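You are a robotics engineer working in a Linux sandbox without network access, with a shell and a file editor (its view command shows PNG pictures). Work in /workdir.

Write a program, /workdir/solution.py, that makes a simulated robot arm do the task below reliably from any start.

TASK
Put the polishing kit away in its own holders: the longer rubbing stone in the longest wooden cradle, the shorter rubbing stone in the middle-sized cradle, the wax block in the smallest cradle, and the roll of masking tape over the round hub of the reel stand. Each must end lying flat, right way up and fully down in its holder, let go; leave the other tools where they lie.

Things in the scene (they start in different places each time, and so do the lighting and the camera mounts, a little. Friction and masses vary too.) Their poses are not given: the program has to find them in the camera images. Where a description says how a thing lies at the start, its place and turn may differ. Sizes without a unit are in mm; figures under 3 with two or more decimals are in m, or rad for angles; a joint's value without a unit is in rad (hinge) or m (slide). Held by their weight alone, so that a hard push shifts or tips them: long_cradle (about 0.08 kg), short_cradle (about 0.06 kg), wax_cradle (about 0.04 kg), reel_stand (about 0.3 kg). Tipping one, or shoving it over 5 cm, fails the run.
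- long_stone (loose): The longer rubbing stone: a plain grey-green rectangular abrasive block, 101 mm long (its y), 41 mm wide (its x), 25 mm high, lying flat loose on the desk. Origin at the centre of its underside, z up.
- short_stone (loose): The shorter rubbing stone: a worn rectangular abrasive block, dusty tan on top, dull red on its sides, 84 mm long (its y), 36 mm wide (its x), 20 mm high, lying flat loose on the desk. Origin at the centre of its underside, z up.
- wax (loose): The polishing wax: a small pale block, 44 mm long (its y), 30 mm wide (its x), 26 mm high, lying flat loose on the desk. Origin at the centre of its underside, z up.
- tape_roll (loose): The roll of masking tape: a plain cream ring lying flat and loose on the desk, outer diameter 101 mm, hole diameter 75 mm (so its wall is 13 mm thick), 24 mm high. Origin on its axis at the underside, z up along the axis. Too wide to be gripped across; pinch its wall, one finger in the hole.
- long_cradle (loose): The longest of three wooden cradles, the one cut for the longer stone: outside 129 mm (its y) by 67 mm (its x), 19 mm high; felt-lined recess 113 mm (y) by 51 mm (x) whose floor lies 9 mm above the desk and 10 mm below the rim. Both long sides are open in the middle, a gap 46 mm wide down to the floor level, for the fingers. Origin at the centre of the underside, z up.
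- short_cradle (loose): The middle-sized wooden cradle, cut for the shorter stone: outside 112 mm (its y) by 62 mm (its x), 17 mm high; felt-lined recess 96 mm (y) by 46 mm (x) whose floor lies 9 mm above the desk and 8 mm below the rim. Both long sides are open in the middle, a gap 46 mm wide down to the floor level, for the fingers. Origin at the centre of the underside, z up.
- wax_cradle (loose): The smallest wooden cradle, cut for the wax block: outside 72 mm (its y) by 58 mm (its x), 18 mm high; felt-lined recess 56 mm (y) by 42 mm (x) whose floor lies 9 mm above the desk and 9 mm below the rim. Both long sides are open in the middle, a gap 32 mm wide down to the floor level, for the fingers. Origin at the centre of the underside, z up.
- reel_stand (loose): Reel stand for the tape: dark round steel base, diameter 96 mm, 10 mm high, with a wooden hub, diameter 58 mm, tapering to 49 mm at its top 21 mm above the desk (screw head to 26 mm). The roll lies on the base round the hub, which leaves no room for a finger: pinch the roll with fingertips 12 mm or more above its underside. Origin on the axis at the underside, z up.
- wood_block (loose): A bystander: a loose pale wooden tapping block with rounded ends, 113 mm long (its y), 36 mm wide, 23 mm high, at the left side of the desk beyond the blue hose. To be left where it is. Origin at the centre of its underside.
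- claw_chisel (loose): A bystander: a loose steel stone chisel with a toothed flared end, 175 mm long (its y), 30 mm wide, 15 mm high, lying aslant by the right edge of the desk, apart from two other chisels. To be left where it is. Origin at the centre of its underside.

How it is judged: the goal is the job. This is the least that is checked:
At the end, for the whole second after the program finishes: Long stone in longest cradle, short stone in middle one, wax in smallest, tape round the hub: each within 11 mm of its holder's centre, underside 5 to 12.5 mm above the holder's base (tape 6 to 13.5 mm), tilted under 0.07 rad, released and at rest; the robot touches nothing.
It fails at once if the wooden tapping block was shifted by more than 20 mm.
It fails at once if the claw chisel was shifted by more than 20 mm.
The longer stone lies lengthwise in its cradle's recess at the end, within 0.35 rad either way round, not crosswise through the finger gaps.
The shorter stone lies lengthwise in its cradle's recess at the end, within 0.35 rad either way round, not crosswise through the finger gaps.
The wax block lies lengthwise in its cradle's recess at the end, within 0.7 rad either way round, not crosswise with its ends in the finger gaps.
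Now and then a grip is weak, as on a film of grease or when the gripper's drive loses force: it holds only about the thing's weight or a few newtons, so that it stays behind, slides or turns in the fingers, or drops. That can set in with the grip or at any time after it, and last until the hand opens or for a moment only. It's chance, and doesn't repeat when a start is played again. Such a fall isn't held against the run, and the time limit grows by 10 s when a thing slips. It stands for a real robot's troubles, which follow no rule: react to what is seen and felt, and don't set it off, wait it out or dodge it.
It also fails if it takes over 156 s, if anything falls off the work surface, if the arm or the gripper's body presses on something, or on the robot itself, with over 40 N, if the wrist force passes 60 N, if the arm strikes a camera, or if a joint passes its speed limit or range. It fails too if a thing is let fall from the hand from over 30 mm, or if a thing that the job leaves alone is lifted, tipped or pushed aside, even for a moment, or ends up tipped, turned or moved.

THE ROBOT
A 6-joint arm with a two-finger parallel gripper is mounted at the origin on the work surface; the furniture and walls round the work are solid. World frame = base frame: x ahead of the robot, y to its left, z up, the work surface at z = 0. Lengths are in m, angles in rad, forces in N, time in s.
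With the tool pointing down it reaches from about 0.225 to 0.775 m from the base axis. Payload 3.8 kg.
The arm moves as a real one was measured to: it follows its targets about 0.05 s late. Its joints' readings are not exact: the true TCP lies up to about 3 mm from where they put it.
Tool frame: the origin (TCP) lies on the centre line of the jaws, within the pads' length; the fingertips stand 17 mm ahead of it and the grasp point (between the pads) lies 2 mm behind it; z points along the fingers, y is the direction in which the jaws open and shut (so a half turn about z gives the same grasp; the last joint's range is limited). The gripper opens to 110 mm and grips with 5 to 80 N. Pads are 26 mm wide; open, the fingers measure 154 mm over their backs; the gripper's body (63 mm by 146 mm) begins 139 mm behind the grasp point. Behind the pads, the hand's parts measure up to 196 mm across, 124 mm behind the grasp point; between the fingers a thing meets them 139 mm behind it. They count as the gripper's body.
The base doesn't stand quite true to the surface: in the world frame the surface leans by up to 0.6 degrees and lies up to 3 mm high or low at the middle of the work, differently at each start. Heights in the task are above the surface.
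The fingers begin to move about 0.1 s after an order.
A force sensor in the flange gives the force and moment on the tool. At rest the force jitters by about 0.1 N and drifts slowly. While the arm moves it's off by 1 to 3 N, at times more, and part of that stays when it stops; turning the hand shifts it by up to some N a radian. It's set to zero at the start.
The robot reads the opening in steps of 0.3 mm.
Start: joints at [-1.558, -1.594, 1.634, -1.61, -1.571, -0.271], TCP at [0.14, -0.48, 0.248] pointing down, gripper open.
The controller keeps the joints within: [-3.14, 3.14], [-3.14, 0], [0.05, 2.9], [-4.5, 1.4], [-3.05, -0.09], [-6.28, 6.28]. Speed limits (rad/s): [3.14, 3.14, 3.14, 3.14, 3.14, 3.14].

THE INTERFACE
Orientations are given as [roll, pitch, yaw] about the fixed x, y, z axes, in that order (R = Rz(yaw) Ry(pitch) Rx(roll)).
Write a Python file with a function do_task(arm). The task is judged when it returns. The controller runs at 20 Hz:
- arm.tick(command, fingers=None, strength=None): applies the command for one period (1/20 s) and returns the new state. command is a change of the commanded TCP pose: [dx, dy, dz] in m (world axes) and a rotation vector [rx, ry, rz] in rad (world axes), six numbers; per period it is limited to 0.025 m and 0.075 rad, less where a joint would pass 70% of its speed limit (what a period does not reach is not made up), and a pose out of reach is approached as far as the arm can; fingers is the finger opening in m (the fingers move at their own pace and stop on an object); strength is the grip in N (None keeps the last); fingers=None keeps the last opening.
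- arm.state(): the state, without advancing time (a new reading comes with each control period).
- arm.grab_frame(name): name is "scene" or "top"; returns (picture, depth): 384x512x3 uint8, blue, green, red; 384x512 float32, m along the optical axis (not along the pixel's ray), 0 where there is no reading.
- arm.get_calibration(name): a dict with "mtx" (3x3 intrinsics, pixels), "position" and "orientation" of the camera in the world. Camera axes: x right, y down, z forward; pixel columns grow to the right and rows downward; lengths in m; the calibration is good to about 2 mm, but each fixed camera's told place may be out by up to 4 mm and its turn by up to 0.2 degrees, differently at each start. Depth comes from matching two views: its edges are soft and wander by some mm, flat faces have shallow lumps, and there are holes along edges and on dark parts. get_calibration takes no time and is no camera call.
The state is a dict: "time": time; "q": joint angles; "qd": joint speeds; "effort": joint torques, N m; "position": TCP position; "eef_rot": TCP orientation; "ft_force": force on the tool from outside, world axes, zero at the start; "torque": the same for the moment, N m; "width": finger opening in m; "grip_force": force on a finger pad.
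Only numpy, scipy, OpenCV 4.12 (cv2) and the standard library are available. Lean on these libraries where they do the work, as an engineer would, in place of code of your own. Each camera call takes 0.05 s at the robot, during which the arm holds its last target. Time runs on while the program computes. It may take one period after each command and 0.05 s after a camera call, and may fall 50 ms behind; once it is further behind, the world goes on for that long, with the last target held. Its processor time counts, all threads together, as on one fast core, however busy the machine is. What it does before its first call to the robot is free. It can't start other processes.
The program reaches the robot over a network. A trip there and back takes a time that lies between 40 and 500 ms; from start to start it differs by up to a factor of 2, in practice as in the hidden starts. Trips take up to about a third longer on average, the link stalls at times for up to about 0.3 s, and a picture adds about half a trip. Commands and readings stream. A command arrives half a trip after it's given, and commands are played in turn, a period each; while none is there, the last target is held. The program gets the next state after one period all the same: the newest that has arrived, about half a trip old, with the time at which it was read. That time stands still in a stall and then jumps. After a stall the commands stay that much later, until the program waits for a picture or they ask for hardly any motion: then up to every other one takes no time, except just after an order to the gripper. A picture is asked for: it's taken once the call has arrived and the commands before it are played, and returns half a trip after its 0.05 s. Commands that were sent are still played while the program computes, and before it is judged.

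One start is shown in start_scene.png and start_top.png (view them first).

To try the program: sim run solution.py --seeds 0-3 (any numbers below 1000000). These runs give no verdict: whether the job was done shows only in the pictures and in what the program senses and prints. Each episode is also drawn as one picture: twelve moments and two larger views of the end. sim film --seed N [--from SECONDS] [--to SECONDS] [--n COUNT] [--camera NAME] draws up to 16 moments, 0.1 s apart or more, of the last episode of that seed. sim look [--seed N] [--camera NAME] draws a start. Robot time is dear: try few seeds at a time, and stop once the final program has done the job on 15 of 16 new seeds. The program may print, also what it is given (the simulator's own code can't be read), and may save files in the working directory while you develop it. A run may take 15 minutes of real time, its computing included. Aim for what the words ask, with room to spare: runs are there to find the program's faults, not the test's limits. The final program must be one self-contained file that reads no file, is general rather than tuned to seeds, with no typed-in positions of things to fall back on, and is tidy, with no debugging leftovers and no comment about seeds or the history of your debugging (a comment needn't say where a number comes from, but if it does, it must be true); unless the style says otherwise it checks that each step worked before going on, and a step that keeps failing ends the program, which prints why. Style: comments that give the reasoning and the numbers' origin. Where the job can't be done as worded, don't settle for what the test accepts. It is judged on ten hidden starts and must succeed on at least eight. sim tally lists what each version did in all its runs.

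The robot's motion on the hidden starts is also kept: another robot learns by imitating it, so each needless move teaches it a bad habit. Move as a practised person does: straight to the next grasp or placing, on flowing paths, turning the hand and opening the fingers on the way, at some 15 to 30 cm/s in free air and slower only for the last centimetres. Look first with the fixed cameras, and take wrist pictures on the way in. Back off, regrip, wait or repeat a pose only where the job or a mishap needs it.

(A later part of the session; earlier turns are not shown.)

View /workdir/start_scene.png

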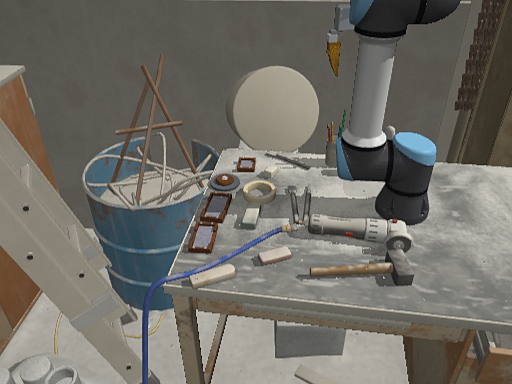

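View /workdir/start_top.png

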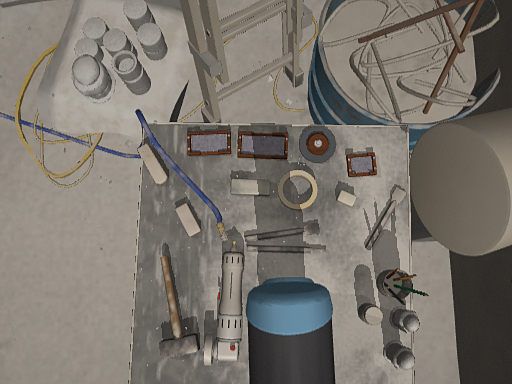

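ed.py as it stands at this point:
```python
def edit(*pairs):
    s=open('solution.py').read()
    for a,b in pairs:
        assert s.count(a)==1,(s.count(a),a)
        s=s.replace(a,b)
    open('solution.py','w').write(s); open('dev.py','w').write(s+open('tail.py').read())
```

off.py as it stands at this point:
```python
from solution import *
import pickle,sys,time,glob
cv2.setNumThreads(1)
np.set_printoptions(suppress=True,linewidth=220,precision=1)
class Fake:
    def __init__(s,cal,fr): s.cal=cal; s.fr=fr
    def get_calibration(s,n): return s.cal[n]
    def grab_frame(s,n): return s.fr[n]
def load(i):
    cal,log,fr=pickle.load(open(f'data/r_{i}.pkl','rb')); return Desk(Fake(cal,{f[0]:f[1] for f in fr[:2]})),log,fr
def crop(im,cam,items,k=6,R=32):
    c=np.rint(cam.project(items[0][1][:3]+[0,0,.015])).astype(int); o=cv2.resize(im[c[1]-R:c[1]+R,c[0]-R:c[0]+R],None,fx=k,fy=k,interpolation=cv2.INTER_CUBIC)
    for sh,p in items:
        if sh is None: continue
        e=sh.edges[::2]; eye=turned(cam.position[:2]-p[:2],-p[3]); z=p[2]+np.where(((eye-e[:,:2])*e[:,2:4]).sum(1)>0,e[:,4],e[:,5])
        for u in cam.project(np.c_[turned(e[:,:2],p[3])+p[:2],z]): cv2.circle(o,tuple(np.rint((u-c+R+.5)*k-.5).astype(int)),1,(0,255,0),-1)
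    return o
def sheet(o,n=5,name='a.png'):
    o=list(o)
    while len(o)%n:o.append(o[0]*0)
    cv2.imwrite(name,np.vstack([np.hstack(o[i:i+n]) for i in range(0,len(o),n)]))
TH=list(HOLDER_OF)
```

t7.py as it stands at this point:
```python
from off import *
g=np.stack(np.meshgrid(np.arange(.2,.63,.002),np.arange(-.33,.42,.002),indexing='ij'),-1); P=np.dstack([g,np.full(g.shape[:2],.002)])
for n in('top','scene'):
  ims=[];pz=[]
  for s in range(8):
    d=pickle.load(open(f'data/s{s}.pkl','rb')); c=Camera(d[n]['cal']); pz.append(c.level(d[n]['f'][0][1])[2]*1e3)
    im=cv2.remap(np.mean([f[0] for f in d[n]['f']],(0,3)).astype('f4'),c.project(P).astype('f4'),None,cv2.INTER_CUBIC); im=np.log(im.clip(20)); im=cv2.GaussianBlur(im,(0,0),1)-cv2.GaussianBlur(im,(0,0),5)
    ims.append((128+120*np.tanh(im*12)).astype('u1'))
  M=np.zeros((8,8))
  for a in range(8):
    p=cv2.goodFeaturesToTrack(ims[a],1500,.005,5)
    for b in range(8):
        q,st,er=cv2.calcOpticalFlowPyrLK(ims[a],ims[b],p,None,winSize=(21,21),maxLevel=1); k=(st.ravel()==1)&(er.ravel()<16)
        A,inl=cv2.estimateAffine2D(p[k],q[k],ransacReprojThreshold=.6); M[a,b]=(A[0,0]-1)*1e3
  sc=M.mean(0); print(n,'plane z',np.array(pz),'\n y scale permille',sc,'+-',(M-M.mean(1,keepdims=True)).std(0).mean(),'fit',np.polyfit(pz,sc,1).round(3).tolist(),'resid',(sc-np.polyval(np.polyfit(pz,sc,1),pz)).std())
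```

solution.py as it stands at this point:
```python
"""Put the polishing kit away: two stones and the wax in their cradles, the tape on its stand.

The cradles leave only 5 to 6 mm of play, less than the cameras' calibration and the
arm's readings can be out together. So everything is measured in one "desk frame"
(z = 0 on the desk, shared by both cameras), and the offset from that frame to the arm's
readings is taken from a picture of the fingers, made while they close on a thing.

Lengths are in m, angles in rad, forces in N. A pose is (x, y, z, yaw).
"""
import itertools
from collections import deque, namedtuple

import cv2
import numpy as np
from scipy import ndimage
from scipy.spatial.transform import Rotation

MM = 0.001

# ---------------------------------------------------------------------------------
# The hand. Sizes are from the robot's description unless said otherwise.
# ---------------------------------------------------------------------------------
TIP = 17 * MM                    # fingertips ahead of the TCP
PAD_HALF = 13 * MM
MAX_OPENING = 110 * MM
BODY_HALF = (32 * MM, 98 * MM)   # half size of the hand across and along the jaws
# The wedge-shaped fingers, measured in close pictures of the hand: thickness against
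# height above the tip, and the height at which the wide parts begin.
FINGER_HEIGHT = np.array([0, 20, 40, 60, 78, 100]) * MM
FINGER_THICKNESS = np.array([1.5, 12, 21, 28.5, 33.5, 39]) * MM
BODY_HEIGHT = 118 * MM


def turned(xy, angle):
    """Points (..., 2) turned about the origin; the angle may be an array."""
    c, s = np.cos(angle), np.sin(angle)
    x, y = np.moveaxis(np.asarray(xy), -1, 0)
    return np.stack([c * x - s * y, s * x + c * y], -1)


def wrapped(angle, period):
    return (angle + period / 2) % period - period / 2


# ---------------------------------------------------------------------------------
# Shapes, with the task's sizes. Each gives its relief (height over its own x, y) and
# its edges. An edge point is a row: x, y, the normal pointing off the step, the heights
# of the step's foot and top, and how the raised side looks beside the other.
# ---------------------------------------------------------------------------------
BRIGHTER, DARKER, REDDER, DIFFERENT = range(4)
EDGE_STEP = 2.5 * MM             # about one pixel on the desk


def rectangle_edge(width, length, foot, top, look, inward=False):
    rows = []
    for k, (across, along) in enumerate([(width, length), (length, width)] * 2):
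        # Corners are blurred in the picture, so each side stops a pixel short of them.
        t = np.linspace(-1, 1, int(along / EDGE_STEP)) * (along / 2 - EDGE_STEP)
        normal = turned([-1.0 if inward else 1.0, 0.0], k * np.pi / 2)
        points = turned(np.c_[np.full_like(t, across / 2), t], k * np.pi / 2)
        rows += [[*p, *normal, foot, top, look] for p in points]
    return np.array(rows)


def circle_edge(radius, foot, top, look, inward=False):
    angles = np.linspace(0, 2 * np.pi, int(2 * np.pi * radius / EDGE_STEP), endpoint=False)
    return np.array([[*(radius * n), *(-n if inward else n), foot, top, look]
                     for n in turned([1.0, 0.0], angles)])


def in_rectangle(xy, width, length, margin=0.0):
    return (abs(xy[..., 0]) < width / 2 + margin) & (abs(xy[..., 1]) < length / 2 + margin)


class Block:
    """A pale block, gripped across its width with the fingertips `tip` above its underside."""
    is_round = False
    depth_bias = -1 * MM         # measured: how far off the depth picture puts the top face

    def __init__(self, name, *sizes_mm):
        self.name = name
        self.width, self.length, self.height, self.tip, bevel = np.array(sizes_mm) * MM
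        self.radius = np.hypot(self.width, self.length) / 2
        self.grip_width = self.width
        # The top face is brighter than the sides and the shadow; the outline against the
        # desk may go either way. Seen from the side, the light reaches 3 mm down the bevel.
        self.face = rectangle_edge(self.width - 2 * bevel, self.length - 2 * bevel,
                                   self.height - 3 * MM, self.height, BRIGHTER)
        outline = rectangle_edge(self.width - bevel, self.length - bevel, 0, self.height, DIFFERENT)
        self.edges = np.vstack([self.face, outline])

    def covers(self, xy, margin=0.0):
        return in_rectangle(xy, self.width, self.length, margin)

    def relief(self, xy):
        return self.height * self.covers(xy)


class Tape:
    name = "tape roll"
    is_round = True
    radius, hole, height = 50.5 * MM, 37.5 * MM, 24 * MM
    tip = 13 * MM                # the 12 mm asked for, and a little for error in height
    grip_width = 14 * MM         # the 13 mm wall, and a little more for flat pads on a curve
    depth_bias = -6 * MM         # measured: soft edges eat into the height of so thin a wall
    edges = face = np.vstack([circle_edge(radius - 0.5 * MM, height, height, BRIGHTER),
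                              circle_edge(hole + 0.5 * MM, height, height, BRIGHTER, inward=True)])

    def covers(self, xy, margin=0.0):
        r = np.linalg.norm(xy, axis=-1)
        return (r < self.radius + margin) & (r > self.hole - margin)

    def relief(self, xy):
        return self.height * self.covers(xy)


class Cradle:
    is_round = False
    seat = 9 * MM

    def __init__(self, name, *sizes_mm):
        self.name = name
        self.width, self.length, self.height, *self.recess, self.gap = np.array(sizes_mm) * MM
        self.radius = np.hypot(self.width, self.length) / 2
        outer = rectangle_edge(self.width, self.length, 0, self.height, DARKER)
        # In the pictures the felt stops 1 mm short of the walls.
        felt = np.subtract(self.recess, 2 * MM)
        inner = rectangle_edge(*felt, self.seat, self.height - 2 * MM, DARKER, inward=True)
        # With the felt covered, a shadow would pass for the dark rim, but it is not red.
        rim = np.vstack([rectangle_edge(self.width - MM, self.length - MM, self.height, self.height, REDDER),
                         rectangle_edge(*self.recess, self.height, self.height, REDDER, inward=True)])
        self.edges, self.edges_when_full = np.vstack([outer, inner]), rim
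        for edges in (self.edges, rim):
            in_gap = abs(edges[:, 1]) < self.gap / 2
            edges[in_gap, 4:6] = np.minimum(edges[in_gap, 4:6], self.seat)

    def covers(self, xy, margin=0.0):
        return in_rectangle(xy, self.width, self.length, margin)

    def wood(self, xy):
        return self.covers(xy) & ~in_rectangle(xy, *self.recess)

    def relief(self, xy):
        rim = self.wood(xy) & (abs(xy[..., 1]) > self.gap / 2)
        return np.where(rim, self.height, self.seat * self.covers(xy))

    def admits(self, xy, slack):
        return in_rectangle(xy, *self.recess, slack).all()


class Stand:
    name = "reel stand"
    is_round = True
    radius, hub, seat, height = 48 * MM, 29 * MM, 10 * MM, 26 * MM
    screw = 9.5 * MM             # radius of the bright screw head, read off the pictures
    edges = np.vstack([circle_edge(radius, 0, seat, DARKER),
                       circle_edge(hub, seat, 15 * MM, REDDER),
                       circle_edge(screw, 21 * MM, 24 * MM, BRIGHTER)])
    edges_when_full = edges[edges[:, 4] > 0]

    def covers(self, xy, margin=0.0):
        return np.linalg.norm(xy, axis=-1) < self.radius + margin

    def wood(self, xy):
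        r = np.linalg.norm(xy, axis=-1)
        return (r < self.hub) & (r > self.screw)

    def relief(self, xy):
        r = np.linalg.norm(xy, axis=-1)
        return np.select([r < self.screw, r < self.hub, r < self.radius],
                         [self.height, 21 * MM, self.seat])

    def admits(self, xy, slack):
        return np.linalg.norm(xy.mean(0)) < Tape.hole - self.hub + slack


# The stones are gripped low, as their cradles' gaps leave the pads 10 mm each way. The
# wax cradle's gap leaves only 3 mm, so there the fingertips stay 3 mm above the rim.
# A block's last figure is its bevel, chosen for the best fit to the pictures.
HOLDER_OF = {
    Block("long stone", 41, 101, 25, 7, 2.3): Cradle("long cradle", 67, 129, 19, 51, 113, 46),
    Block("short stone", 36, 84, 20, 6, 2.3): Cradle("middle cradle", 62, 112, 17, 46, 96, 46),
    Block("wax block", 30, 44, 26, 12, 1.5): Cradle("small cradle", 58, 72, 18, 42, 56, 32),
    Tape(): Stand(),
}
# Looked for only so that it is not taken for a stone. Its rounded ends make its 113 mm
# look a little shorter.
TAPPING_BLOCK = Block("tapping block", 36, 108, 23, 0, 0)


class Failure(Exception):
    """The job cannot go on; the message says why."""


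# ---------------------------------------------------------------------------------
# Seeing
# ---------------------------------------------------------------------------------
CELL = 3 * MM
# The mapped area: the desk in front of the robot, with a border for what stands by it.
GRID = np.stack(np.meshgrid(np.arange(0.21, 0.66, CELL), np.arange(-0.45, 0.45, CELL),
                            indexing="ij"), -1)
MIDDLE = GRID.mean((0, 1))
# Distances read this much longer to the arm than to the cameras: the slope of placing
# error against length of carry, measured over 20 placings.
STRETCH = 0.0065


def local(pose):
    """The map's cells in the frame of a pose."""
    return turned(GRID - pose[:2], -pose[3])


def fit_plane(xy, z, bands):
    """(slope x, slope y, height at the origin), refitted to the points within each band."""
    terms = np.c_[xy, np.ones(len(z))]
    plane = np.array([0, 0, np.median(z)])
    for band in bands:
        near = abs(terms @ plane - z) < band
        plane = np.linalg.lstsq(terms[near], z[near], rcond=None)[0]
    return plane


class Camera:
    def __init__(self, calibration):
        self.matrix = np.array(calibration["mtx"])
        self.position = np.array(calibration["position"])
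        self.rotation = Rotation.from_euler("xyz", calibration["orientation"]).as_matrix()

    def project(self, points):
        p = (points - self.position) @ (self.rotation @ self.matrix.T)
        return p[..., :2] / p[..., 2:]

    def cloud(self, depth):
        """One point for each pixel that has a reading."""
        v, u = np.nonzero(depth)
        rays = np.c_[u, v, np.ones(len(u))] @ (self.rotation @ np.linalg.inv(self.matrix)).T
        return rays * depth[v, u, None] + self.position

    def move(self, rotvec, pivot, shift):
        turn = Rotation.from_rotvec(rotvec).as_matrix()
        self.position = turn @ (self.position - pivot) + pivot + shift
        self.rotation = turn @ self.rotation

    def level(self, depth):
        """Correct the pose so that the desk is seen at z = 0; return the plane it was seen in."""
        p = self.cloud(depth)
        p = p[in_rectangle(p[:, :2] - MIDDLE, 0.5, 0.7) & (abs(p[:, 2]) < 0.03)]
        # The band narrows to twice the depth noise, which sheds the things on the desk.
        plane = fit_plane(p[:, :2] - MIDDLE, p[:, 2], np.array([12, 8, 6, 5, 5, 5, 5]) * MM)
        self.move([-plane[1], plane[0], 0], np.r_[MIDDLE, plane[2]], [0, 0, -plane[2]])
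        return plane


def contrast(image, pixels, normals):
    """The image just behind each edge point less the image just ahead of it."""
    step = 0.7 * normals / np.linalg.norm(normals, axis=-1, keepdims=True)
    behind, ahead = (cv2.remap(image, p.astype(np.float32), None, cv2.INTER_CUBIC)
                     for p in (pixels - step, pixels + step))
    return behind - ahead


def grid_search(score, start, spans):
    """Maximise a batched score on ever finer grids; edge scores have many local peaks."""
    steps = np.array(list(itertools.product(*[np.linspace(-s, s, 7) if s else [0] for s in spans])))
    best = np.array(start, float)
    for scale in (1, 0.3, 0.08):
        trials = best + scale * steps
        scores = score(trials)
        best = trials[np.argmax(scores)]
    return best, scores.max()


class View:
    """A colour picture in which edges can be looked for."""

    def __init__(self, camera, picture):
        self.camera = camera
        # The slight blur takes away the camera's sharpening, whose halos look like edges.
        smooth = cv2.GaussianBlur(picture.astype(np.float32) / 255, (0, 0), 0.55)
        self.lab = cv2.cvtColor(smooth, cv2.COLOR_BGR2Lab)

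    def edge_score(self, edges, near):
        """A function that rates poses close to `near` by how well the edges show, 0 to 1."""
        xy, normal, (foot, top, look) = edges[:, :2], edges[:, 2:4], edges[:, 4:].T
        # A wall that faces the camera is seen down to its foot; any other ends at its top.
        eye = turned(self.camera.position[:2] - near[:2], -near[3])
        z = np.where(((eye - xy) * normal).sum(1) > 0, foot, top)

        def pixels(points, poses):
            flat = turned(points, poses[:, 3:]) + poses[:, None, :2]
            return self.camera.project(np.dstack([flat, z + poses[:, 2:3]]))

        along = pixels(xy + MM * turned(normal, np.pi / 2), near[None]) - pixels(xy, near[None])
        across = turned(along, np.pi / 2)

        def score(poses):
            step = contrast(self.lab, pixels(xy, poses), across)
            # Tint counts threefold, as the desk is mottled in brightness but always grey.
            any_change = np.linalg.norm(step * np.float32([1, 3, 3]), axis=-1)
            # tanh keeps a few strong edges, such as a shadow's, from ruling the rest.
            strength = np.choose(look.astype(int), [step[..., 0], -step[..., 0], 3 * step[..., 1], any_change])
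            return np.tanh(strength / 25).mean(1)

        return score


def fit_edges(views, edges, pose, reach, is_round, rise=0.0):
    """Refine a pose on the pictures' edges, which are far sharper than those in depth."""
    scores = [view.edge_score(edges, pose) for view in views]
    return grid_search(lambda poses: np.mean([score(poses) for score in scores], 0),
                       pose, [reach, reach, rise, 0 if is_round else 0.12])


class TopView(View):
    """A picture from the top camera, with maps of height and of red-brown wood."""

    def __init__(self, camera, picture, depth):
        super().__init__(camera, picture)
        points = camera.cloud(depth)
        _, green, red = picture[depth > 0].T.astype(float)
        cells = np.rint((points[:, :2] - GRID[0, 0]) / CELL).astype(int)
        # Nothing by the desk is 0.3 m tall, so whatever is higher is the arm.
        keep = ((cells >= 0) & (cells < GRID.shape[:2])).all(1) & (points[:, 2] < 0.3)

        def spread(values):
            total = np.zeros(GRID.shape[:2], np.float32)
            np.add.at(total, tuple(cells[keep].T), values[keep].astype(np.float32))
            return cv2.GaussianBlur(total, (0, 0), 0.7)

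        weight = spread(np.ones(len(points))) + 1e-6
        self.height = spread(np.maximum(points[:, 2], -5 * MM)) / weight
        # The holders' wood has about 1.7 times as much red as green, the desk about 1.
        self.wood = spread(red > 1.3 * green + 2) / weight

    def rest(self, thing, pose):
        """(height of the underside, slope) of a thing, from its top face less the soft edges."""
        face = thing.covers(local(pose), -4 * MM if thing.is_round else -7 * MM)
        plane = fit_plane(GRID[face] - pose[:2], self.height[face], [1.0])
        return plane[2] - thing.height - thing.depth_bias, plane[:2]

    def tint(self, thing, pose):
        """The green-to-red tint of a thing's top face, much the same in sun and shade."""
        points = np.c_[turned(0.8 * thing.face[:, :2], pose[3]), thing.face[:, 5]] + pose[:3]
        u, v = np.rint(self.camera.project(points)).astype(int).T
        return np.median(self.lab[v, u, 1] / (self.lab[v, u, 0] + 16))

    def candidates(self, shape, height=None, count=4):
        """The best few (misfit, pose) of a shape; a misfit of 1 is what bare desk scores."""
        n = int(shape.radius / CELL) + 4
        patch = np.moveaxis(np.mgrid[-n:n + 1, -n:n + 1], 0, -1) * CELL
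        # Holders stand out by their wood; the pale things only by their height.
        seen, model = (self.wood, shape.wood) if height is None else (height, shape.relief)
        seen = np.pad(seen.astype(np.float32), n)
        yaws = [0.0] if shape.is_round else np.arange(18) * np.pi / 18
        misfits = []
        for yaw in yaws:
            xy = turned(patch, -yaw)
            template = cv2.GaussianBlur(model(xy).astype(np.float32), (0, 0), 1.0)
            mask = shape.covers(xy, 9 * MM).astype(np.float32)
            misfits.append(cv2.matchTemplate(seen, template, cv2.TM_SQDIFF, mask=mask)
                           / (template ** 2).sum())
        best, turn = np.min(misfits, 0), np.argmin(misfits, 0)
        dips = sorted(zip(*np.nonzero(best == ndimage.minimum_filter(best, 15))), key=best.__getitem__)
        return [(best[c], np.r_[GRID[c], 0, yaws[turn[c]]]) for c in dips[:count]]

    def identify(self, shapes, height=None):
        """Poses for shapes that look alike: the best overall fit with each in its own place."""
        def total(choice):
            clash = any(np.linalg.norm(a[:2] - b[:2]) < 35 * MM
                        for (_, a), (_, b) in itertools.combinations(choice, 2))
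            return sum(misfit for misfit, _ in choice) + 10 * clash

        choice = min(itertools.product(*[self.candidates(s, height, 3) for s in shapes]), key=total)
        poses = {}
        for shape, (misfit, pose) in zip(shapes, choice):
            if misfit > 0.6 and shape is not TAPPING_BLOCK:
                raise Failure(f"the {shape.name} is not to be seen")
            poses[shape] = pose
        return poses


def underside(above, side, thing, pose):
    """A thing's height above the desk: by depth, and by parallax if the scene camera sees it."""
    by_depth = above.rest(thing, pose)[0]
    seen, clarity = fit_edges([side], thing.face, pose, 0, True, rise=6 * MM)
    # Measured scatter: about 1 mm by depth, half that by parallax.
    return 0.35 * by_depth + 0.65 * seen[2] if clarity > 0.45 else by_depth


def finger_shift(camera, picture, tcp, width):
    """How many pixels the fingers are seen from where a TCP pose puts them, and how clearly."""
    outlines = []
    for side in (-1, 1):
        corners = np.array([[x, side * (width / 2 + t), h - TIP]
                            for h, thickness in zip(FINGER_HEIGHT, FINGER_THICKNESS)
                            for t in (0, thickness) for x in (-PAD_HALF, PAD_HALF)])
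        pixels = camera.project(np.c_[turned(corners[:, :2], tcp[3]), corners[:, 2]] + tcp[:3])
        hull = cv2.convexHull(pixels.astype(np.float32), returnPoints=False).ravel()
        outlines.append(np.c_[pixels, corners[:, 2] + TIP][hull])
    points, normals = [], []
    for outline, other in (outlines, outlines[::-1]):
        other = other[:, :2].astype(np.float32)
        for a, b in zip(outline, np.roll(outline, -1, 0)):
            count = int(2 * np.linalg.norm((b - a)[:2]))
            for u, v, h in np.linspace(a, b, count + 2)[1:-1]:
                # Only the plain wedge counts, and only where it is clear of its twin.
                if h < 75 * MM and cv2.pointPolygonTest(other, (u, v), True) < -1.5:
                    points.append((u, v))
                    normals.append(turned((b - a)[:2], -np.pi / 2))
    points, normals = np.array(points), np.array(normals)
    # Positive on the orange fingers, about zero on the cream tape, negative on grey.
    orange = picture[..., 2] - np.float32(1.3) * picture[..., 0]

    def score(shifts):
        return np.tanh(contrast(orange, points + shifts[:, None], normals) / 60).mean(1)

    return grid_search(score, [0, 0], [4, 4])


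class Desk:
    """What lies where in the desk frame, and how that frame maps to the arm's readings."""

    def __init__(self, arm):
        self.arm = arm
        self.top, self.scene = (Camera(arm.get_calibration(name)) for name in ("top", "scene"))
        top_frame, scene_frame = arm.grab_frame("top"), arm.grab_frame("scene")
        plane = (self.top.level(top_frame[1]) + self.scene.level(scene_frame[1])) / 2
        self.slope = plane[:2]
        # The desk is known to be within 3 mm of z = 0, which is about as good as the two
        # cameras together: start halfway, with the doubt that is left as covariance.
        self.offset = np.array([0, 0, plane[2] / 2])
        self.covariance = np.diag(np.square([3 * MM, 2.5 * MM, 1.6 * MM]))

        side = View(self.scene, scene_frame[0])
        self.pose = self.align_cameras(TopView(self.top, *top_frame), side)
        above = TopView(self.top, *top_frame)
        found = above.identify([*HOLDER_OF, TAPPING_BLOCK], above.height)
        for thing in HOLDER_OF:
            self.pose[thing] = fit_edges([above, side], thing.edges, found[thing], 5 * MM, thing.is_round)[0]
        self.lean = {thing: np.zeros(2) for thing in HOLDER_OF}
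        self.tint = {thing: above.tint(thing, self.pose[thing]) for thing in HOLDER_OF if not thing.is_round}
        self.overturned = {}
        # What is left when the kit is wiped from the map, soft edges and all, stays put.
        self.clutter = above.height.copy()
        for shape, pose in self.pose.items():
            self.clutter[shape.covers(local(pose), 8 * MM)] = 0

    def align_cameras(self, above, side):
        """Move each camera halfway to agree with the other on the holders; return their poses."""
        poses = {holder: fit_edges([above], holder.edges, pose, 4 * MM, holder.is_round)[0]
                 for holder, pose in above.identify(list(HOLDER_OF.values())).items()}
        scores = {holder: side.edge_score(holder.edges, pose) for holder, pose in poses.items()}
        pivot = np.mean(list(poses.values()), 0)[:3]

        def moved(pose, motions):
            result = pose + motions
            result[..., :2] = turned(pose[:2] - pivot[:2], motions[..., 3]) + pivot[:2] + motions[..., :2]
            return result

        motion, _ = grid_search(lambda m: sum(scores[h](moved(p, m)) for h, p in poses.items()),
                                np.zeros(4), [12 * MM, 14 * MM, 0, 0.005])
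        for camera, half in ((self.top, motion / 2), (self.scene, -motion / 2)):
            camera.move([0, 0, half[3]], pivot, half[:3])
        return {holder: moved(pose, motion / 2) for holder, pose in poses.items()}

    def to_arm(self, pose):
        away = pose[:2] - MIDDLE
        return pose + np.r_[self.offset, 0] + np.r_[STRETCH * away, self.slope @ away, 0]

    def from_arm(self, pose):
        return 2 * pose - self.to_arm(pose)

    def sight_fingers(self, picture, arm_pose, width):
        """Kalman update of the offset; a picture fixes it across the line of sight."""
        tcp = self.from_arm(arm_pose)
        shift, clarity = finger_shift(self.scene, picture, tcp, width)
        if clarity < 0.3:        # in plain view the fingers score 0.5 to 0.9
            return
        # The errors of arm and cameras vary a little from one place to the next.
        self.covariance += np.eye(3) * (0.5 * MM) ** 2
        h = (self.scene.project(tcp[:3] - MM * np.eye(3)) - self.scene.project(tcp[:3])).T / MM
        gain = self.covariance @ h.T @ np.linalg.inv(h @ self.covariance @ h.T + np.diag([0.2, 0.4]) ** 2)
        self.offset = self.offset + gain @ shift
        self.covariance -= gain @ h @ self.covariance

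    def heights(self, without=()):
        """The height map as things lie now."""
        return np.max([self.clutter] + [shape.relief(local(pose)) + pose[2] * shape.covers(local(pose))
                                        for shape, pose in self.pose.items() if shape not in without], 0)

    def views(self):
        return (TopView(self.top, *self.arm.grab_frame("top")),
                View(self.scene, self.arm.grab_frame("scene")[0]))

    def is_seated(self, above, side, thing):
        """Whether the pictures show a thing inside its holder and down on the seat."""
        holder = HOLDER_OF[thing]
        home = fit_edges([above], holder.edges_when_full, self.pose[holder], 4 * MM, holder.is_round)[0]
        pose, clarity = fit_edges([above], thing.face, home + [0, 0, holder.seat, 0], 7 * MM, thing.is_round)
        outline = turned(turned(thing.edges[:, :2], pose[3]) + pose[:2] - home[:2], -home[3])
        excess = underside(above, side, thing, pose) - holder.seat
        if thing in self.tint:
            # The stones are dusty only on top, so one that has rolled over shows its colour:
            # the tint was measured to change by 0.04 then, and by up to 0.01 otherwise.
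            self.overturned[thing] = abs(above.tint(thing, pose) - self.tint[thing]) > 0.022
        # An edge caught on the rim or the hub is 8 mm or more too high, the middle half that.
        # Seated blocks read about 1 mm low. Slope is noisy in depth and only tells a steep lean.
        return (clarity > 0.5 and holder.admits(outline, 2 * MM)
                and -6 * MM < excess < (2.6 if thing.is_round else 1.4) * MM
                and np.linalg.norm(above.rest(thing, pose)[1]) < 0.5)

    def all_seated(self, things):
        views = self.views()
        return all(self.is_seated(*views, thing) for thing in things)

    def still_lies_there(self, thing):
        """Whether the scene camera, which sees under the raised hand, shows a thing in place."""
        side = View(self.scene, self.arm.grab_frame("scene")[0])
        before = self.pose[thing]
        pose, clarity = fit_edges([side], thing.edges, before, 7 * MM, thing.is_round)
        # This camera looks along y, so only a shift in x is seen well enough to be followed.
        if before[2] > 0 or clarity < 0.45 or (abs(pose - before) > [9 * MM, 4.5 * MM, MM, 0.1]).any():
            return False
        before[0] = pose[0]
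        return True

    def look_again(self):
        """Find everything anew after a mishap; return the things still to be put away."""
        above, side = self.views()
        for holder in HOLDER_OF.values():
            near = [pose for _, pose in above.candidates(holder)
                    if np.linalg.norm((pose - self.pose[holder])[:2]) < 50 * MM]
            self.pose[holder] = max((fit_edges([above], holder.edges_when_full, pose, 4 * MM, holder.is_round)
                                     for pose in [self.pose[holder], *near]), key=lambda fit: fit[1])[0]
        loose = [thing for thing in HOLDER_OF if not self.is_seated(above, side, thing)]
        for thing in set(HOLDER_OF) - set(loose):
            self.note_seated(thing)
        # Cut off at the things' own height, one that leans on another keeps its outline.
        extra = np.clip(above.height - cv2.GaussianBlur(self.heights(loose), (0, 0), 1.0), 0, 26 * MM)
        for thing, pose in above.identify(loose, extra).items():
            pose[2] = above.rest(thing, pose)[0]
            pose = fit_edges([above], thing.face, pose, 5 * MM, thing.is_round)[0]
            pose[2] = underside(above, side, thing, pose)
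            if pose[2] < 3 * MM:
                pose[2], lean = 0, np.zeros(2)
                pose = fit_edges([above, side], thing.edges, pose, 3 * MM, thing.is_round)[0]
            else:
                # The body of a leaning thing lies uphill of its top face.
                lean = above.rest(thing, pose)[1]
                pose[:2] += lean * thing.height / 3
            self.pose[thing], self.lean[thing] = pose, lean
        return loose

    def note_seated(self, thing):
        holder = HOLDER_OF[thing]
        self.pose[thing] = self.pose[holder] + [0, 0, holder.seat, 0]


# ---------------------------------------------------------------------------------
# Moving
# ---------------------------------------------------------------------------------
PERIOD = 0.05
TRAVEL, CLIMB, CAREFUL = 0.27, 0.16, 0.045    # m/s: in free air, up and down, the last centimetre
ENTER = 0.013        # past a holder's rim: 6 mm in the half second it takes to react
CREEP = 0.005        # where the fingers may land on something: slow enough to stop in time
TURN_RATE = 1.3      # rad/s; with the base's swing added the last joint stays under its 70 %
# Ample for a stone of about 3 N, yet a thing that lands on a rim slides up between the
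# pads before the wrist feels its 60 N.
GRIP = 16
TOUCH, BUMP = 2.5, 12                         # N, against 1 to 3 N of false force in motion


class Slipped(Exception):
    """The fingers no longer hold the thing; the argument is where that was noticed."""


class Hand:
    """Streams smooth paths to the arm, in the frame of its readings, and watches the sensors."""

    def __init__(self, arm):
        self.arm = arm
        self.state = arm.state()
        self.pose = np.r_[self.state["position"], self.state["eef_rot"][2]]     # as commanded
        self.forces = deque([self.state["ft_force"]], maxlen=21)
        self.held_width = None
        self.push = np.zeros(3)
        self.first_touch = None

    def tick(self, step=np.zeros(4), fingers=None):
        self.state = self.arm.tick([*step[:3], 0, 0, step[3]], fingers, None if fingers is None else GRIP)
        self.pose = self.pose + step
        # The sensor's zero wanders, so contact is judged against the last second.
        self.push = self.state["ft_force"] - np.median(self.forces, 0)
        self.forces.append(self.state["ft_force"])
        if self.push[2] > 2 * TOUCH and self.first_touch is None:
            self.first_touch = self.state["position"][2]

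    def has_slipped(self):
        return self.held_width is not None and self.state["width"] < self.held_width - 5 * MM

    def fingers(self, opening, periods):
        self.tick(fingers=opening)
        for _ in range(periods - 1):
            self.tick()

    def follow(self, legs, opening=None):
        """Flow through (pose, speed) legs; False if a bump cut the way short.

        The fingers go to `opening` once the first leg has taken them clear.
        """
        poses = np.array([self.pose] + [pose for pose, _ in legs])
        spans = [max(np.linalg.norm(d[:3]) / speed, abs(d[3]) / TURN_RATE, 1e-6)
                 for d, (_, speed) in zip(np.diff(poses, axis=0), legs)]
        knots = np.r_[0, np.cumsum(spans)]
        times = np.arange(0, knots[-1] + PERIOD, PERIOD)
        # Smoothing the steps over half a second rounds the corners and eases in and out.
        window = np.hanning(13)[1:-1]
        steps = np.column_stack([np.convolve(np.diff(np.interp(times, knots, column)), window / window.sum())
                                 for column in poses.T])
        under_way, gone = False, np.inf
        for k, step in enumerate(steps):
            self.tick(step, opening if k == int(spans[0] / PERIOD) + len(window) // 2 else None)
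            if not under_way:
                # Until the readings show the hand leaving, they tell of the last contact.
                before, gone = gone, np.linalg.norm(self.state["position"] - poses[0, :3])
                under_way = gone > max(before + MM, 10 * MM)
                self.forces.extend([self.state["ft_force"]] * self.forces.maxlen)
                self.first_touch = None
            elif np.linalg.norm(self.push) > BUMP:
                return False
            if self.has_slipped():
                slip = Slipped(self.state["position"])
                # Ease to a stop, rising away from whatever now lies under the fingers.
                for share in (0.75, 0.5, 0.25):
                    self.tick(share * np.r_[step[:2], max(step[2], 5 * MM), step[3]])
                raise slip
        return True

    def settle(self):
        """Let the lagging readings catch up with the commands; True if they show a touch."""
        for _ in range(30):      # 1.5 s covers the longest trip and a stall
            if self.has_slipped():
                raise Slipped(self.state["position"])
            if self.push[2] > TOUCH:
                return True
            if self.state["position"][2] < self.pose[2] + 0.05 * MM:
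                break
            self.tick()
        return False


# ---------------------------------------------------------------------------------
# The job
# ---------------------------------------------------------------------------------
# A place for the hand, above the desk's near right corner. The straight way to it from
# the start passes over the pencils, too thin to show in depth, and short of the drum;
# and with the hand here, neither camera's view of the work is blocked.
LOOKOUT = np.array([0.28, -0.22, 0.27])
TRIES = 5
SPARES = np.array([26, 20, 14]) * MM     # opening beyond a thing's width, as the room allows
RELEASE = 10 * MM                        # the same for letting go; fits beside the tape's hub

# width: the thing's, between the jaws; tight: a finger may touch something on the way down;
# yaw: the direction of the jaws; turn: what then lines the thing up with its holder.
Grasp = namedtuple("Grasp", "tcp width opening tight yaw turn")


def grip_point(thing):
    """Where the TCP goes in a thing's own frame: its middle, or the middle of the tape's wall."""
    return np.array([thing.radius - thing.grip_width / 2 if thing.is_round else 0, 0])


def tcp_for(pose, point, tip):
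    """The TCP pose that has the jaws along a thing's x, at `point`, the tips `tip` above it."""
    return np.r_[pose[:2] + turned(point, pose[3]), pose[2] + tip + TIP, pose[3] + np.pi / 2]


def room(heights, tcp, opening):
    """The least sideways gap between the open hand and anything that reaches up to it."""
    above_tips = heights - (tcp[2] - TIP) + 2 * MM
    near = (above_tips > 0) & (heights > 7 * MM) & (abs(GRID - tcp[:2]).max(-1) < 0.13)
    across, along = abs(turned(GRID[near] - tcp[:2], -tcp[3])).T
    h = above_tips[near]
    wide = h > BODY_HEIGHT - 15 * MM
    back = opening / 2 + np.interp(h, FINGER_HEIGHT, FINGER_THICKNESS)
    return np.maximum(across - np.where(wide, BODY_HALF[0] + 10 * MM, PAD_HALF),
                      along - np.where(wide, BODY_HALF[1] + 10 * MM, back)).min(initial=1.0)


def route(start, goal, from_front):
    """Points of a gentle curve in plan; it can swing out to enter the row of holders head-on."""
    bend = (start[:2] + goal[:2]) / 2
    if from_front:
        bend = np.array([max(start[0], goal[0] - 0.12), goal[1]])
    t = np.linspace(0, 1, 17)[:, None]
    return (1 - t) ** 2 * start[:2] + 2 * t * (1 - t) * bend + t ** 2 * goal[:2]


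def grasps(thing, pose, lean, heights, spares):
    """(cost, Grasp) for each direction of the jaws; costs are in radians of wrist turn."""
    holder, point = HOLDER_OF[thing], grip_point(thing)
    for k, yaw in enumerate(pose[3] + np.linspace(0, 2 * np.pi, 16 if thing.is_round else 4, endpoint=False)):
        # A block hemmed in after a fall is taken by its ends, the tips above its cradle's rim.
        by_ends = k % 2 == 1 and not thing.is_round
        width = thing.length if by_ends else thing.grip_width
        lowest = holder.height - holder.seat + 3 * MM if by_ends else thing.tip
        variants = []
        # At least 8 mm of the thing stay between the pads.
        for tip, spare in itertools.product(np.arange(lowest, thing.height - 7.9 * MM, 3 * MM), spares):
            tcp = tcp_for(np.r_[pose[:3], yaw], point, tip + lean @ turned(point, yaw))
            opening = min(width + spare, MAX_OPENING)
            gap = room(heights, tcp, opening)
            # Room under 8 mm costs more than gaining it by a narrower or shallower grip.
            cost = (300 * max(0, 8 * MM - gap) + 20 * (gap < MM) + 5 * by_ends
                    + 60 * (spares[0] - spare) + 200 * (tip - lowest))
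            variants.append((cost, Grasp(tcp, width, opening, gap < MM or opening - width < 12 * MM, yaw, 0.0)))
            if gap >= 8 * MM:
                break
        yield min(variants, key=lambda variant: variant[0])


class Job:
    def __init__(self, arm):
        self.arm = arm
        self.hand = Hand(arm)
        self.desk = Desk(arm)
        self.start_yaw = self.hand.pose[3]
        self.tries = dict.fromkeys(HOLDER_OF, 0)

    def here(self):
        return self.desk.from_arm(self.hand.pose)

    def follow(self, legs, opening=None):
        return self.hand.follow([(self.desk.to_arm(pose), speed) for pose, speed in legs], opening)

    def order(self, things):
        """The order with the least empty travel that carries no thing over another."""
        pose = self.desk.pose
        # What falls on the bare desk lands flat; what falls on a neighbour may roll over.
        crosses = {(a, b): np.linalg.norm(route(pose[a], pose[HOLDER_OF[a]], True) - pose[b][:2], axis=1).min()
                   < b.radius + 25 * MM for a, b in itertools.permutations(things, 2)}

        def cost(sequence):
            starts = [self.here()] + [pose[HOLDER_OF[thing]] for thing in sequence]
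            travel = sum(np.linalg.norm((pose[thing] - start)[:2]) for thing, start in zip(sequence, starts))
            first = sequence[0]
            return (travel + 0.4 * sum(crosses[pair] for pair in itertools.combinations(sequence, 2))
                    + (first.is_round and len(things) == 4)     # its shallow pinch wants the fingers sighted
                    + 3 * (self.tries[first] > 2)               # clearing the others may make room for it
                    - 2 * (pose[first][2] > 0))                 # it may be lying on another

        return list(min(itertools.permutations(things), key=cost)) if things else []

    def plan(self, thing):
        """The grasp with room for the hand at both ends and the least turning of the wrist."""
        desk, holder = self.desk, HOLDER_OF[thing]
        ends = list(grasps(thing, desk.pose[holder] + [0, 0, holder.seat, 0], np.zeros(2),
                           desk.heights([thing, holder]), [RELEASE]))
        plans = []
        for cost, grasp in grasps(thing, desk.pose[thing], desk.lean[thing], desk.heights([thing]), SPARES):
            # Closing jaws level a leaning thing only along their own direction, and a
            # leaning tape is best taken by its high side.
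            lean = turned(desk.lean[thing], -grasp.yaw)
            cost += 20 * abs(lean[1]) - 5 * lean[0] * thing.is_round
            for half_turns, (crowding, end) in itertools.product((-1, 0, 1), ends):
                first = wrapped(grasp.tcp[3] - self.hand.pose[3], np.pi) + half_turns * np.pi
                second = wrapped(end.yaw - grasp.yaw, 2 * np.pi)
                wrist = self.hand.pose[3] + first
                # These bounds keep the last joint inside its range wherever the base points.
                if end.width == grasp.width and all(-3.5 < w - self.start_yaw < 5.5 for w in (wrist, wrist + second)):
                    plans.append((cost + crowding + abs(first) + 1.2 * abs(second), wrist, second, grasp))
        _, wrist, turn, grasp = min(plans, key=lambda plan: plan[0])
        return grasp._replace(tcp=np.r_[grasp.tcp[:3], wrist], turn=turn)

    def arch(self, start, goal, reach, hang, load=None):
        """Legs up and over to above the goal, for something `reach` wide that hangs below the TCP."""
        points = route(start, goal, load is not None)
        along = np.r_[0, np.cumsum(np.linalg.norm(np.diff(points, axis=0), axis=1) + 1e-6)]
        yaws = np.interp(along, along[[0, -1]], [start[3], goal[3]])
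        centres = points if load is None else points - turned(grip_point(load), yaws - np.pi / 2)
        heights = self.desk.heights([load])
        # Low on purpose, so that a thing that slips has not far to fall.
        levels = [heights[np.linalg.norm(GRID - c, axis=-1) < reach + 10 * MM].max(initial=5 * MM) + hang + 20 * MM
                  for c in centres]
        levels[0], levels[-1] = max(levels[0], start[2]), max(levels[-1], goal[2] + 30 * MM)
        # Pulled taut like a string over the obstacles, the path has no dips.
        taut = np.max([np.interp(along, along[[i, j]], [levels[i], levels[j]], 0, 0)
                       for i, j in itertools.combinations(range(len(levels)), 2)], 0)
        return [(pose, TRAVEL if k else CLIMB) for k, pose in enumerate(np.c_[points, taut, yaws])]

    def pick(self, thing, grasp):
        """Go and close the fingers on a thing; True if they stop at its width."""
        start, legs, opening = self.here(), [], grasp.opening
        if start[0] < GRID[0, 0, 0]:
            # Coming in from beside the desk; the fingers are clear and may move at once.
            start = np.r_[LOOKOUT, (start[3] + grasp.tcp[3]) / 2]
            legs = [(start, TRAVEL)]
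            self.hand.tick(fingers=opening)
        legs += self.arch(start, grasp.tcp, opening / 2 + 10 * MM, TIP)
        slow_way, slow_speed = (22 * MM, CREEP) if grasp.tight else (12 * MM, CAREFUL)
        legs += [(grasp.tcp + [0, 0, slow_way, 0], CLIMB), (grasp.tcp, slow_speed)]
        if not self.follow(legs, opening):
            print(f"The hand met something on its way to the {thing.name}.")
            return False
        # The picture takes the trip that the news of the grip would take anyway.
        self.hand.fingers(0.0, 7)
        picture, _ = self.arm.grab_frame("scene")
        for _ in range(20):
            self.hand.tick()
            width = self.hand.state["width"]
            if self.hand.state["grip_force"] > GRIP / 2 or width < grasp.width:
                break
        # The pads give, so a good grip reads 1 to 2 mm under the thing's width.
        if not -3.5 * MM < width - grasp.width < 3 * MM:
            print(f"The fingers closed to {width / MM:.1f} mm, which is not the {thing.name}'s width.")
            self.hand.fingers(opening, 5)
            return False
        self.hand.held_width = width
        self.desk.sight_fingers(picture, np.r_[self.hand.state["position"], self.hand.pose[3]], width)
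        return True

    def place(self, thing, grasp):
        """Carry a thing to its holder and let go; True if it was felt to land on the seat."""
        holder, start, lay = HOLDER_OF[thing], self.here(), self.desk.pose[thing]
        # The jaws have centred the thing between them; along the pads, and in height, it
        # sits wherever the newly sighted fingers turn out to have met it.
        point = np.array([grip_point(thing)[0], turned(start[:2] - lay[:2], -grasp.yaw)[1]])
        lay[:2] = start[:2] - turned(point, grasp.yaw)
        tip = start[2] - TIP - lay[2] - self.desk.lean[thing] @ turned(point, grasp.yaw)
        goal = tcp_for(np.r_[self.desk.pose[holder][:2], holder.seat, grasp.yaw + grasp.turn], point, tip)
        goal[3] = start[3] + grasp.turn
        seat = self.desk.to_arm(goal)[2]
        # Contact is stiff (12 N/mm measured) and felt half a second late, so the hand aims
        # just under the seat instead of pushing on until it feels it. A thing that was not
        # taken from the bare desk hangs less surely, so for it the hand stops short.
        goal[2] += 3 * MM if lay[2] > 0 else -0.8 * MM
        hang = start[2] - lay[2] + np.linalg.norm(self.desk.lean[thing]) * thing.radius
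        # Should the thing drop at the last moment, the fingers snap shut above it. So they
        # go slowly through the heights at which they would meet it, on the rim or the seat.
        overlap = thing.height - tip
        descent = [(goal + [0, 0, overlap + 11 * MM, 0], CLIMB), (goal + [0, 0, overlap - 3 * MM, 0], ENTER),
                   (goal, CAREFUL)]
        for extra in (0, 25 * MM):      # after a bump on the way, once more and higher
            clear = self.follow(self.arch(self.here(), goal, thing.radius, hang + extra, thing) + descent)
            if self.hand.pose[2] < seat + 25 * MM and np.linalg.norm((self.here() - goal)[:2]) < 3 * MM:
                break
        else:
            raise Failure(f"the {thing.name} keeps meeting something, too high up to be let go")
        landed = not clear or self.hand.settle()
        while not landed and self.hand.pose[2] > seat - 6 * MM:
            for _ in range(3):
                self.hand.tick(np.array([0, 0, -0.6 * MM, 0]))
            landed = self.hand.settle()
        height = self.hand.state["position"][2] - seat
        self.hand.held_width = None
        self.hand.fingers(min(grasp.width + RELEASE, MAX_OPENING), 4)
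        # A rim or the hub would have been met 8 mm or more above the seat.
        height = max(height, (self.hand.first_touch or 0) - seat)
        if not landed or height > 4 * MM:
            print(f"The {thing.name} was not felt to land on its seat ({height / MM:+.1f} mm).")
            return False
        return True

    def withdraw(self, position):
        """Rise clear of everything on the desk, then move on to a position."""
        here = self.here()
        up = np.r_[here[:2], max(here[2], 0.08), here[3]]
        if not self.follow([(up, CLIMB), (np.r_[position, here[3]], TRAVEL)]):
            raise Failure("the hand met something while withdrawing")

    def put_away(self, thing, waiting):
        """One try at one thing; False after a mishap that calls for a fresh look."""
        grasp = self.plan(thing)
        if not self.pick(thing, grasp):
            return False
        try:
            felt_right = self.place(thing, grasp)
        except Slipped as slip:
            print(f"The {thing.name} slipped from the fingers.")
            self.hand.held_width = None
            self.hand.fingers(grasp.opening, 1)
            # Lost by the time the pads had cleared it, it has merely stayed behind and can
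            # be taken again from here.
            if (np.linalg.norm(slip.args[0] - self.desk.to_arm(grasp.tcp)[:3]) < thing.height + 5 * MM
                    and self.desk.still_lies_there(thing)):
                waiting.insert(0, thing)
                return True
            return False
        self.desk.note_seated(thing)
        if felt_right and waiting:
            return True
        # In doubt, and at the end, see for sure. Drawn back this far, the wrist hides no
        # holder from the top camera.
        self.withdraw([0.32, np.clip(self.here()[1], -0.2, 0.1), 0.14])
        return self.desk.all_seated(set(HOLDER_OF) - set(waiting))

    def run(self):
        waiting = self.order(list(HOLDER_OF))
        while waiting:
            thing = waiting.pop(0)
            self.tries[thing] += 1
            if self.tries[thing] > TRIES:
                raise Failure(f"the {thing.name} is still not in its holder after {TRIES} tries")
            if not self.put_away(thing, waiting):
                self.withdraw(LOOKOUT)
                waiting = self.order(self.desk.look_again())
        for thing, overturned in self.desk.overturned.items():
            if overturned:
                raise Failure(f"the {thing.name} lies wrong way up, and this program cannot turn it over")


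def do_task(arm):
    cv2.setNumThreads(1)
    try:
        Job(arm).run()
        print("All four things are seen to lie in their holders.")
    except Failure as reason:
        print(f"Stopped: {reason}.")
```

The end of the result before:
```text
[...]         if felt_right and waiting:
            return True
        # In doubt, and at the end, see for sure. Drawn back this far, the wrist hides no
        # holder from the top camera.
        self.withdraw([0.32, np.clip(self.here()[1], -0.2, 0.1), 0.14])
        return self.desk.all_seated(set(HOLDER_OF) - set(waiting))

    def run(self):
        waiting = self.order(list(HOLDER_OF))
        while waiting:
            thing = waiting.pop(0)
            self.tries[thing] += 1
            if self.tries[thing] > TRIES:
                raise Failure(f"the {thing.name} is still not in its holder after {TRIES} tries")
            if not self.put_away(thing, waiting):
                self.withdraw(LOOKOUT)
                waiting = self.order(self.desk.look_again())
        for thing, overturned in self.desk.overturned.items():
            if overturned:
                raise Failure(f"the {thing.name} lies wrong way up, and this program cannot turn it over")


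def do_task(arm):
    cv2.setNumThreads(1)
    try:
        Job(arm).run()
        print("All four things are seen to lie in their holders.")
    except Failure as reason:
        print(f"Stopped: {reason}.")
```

```bash
cd /workdir; python3 - <<'E'
from ed import edit
s=open('solution.py').read()
def between(a,b): i=s.index(a); return s[i:s.index(b,i)]
edit(
(between("        def total(choice):","\n\ndef underside"),
'''        options = [(shape, *candidate) for shape in shapes for candidate in self.candidates(shape, height)]
        # The wax, say, also fits the end of any longer block, so no middle may lie in another shape.
        inside = np.array([[a is not b and a.covers(turned(q[:2] - p[:2], -p[3]), 3 * MM)
                            for b, _, q in options] for a, _, p in options])
        choice = min(itertools.product(*[[k for k, o in enumerate(options) if o[0] is s] for s in shapes]),
                     key=lambda ks: sum(options[k][1] + inside[k, ks].any() for k in ks))
        poses = {}
        for shape, misfit, pose in (options[k] for k in choice):
            if misfit > 0.6 and shape is not TAPPING_BLOCK:
                raise Failure(f"the {shape.name} is not to be seen")
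            poses[shape] = pose
        return poses
'''),
("        self.push = np.zeros(3)\n        self.first_touch = None\n","        self.push = np.zeros(3)\n        self.touches = []        # heights at which the hand was pushed up on its last path\n"),
(''' and self.first_touch is None:
            self.first_touch = self.state["position"][2]''',''':
            self.touches.append(self.state["position"][2])'''),
("                self.first_touch = None\n","                self.touches.clear()\n"),
('''above the seat.
        height = max(height, (self.hand.first_touch or 0) - seat)''','''above the seat; a push
        # from higher than they reach is only a jolt on the way.
        height = max([height] + [z - seat for z in self.hand.touches if z < seat + 20 * MM])'''),
("about 1.7 times","about 1.8 times"),
("What falls on the bare desk lands flat;","What falls on the bare desk mostly lands flat;"),
('''            # tanh keeps a few strong edges, such as a shadow's, from ruling the rest.
            strength = np.choose(look.astype(int), [step[..., 0], -step[..., 0], 3 * step[..., 1], any_change])
''','''            strength = np.choose(look.astype(int), [step[..., 0], -step[..., 0], 3 * step[..., 1], any_change])
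            # tanh keeps a few strong edges, such as a shadow's, from ruling the rest.
'''),
('''    def from_arm(self, pose):
''','''    def from_arm(self, pose):
        """The inverse of to_arm, to first order, which is ample for so small a correction."""
'''),
("        # Contact is stiff (12","        # Contact is stiff (about 12"),
)
E
cat > t12.py <<'E'
from off import *
for s in range(8):
    d=pickle.load(open(f'data/s{s}.pkl','rb')); out=[]
    for f in range(3):
        t=time.process_time(); D=Desk(Fake({n:d[n]['cal'] for n in('top','scene')},{n:d[n]['f'][f] for n in('top','scene')})); t=time.process_time()-t
        A=TopView(D.top,*d['top']['f'][f]); shapes=[*TH,TAPPING_BLOCK]
        options=[(x,*c) for x in shapes for c in A.candidates(x,A.height,6)]
        inside=np.array([[a is not b and a.covers(turned(q[:2]-p[:2],-p[3]),3*MM) for b,_,q in options] for a,_,p in options])
        r=sorted((sum(options[k][1]+inside[k,ks].any() for k in ks),ks) for ks in itertools.product(*[[k for k,o in enumerate(options) if o[0] is x] for x in shapes]))
        b=next(x for x in r if x[1][:4]!=r[0][1][:4]); out.append('%.2f %s'%(b[0]-r[0][0],[(options[k][0].name[:4],(options[k][2][:2]*1e3).astype(int).tolist()) for k in b[1] if k not in r[0][1]]))
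    print(s,'%.1fs'%t,*out,sep=' | ')
E
OPENBLAS_NUM_THREADS=1 python3 t12.py
```

```text
0 | 1.2s | 0.14 [('shor', [486, 333]), ('tapp', [414, 117])] | 0.13 [('shor', [498, -236])] | 0.15 [('shor', [543, 54])]
1 | 1.2s | 0.07 [('long', [495, 342]), ('tapp', [399, -185])] | 0.07 [('long', [498, 342]), ('tapp', [399, -188])] | 0.07 [('long', [498, 342]), ('tapp', [399, -185])]
2 | 1.3s | 0.13 [('long', [504, 339]), ('tapp', [399, -152])] | 0.07 [('long', [558, 195]), ('tapp', [402, -155])] | 0.08 [('long', [501, 342]), ('tapp', [402, -152])]
3 | 1.2s | 0.13 [('shor', [552, 45])] | 0.12 [('shor', [552, 57])] | 0.11 [('shor', [540, 54])]
4 | 1.2s | 0.12 [('long', [495, 336]), ('tapp', [363, 294])] | 0.09 [('long', [495, 336]), ('tapp', [363, 294])] | 0.13 [('shor', [546, 51])]
5 | 1.1s | 0.11 [('long', [498, 336]), ('tapp', [351, 312])] | 0.06 [('wax ', [246, 306])] | 0.09 [('long', [498, 339]), ('tapp', [354, 312])]
6 | 1.2s | 0.14 [('shor', [486, 333]), ('tapp', [417, 93])] | 0.13 [('shor', [489, 333]), ('tapp', [420, 90])] | 0.15 [('shor', [546, 189])]
7 | 1.1s | 0.11 [('long', [498, 342]), ('tapp', [339, 273])] | 0.09 [('long', [501, 342]), ('tapp', [339, 273])] | 0.16 [('long', [498, 342]), ('tapp', [339, 276])]
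```

```bash
cd /workdir; cat > t13.py <<'E'
from off import *
for s in range(8):
    d=pickle.load(open(f'data/s{s}.pkl','rb')); D=Desk(Fake({n:d[n]['cal'] for n in('top','scene')},{n:d[n]['f'][0] for n in('top','scene')}))
    A=TopView(D.top,*d['top']['f'][0]); F=A.identify([*TH,TAPPING_BLOCK],A.height); g=np.median(A.lab[...,1]/(A.lab[...,0]+16))
    print(s,'%.3f'%g,[round(float(A.tint(t,p)-g),3) for t,p in F.items()])
E
python3 t13.py
```

```text
0 0.000 [-0.009, 0.015, -0.005, 0.002, 0.012]
1 0.003 [-0.013, 0.016, -0.003, 0.006, 0.014]
2 0.003 [-0.012, 0.016, -0.005, 0.003, 0.012]
3 0.008 [-0.013, 0.014, -0.005, -0.0, 0.012]
4 0.000 [-0.016, 0.011, -0.022, -0.028, 0.01]
5 0.010 [-0.009, 0.013, -0.034, -0.028, 0.011]
6 0.013 [-0.019, 0.006, -0.012, -0.016, 0.003]
7 0.006 [-0.015, 0.011, -0.01, -0.003, 0.01]
```

```bash
cd /workdir; python3 - <<'E'
from ed import edit
edit(
('''    def __init__(self, name, *sizes_mm):
        self.name = name
        self.width, self.length, self.height, self.tip''','''    def __init__(self, name, *sizes_mm, pinkish=False, dusty_top=False):
        self.name, self.pinkish, self.dusty_top = name, pinkish, dusty_top
        self.width, self.length, self.height, self.tip'''),
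('''    name = "tape roll"
    is_round = True
''','''    name = "tape roll"
    is_round, pinkish, dusty_top = True, False, False
'''),
("25, 7, 2.3): ","25, 7, 2.3, dusty_top=True):\n        "),("20, 6, 2.3): ","20, 6, 2.3, dusty_top=True, pinkish=True):\n        "),("12, 1.5): ","12, 1.5):\n        "),
("23, 0, 0)","23, 0, 0, pinkish=True)"),
("for thing in HOLDER_OF if not thing.is_round}","for thing in HOLDER_OF if thing.dusty_top}"),
('''        return [(best[c], np.r_[GRID[c], 0, yaws[turn[c]]]) for c in dips[:count]]
''','''        found = [(best[c], np.r_[GRID[c], 0, yaws[turn[c]]]) for c in dips[:count]]
        if height is None:
            return found
        # The long stone and the tapping block are nearly one size, but measured some 0.012
        # greener and pinker than grey; a tint on the wrong side counts against a place.
        weight = -12 if shape.pinkish else 12
        return [(misfit + np.clip(weight * self.tint(shape, pose), 0, 0.15), pose) for misfit, pose in found]
'''),
("        return np.median(self.lab[v, u, 1] / (self.lab[v, u, 0] + 16))","        return np.median(self.redness[np.clip(v, 0, 383), np.clip(u, 0, 511)])"),
("        self.wood = spread(red > 1.3 * green + 2) / weight\n","""        self.wood = spread(red > 1.3 * green + 2) / weight
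        # The scene is mostly grey, so its median is the colour of the light.
        self.redness = self.lab[..., 1] / (self.lab[..., 0] + 16)
        self.redness -= np.median(self.redness)
"""),
)
E
OPENBLAS_NUM_THREADS=1 python3 t12.py | sed 's/\[([^|]*//g'; python3 t13.py | head -3; sim run solution.py --seeds 100-103
```

```text
0 | 1.1s | 0.14 | 0.13 | 0.15 
1 | 1.1s | 0.08 | 0.14 | 0.12 
2 | 1.1s | 0.14 | 0.12 | 0.16 
3 | 1.2s | 0.13 | 0.12 | 0.11 
4 | 1.2s | 0.14 | 0.16 | 0.13 
5 | 1.1s | 0.14 | 0.13 | 0.16 
6 | 1.1s | 0.14 | 0.13 | 0.15 
7 | 1.1s | 0.16 | 0.18 | 0.16 
0 0.000 [-0.009, 0.015, -0.005, 0.002, 0.012]
1 0.003 [-0.016, 0.013, -0.006, 0.003, 0.011]
2 0.003 [-0.014, 0.013, -0.008, 0.0, 0.009]
seed 100: ran (32.17 s, 1.47 s of it while the program computed)
  peaks (forces smoothed over 0.04 s; joint_speed as a share of its limit): {'wrist_N': 17.06, 'joint_speed': 0.46}
  printed:
    All four things are seen to lie in their holders.
seed 101: ran (43.84 s, 2.33 s of it while the program computed)
  peaks (forces smoothed over 0.04 s; joint_speed as a share of its limit): {'wrist_N': 10.29, 'joint_speed': 0.4}
  printed:
    The long stone slipped from the fingers.
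    All four things are seen to lie in their holders.
seed 102: ran (34.61 s, 1.46 s of it while the program computed)
  peaks (forces smoothed over 0.04 s; joint_speed as a share of its limit): {'wrist_N': 14.03, 'joint_speed': 0.4}
  printed:
    All four things are seen to lie in their holders.
seed 103: ran (36.52 s, 1.45 s of it while the program computed)
  peaks (forces smoothed over 0.04 s; joint_speed as a share of its limit): {'wrist_N': 9.21, 'joint_speed': 0.3}
  printed:
    The wax block slipped from the fingers.
    All four things are seen to lie in their holders.
seed 100 drawn, picture: /workdir/pics/film_31_100.png
seed 101 drawn, picture: /workdir/pics/film_31_101.png
seed 102 drawn, picture: /workdir/pics/film_31_102.png
seed 103 drawn, picture: /workdir/pics/film_31_103.png
4 run
```

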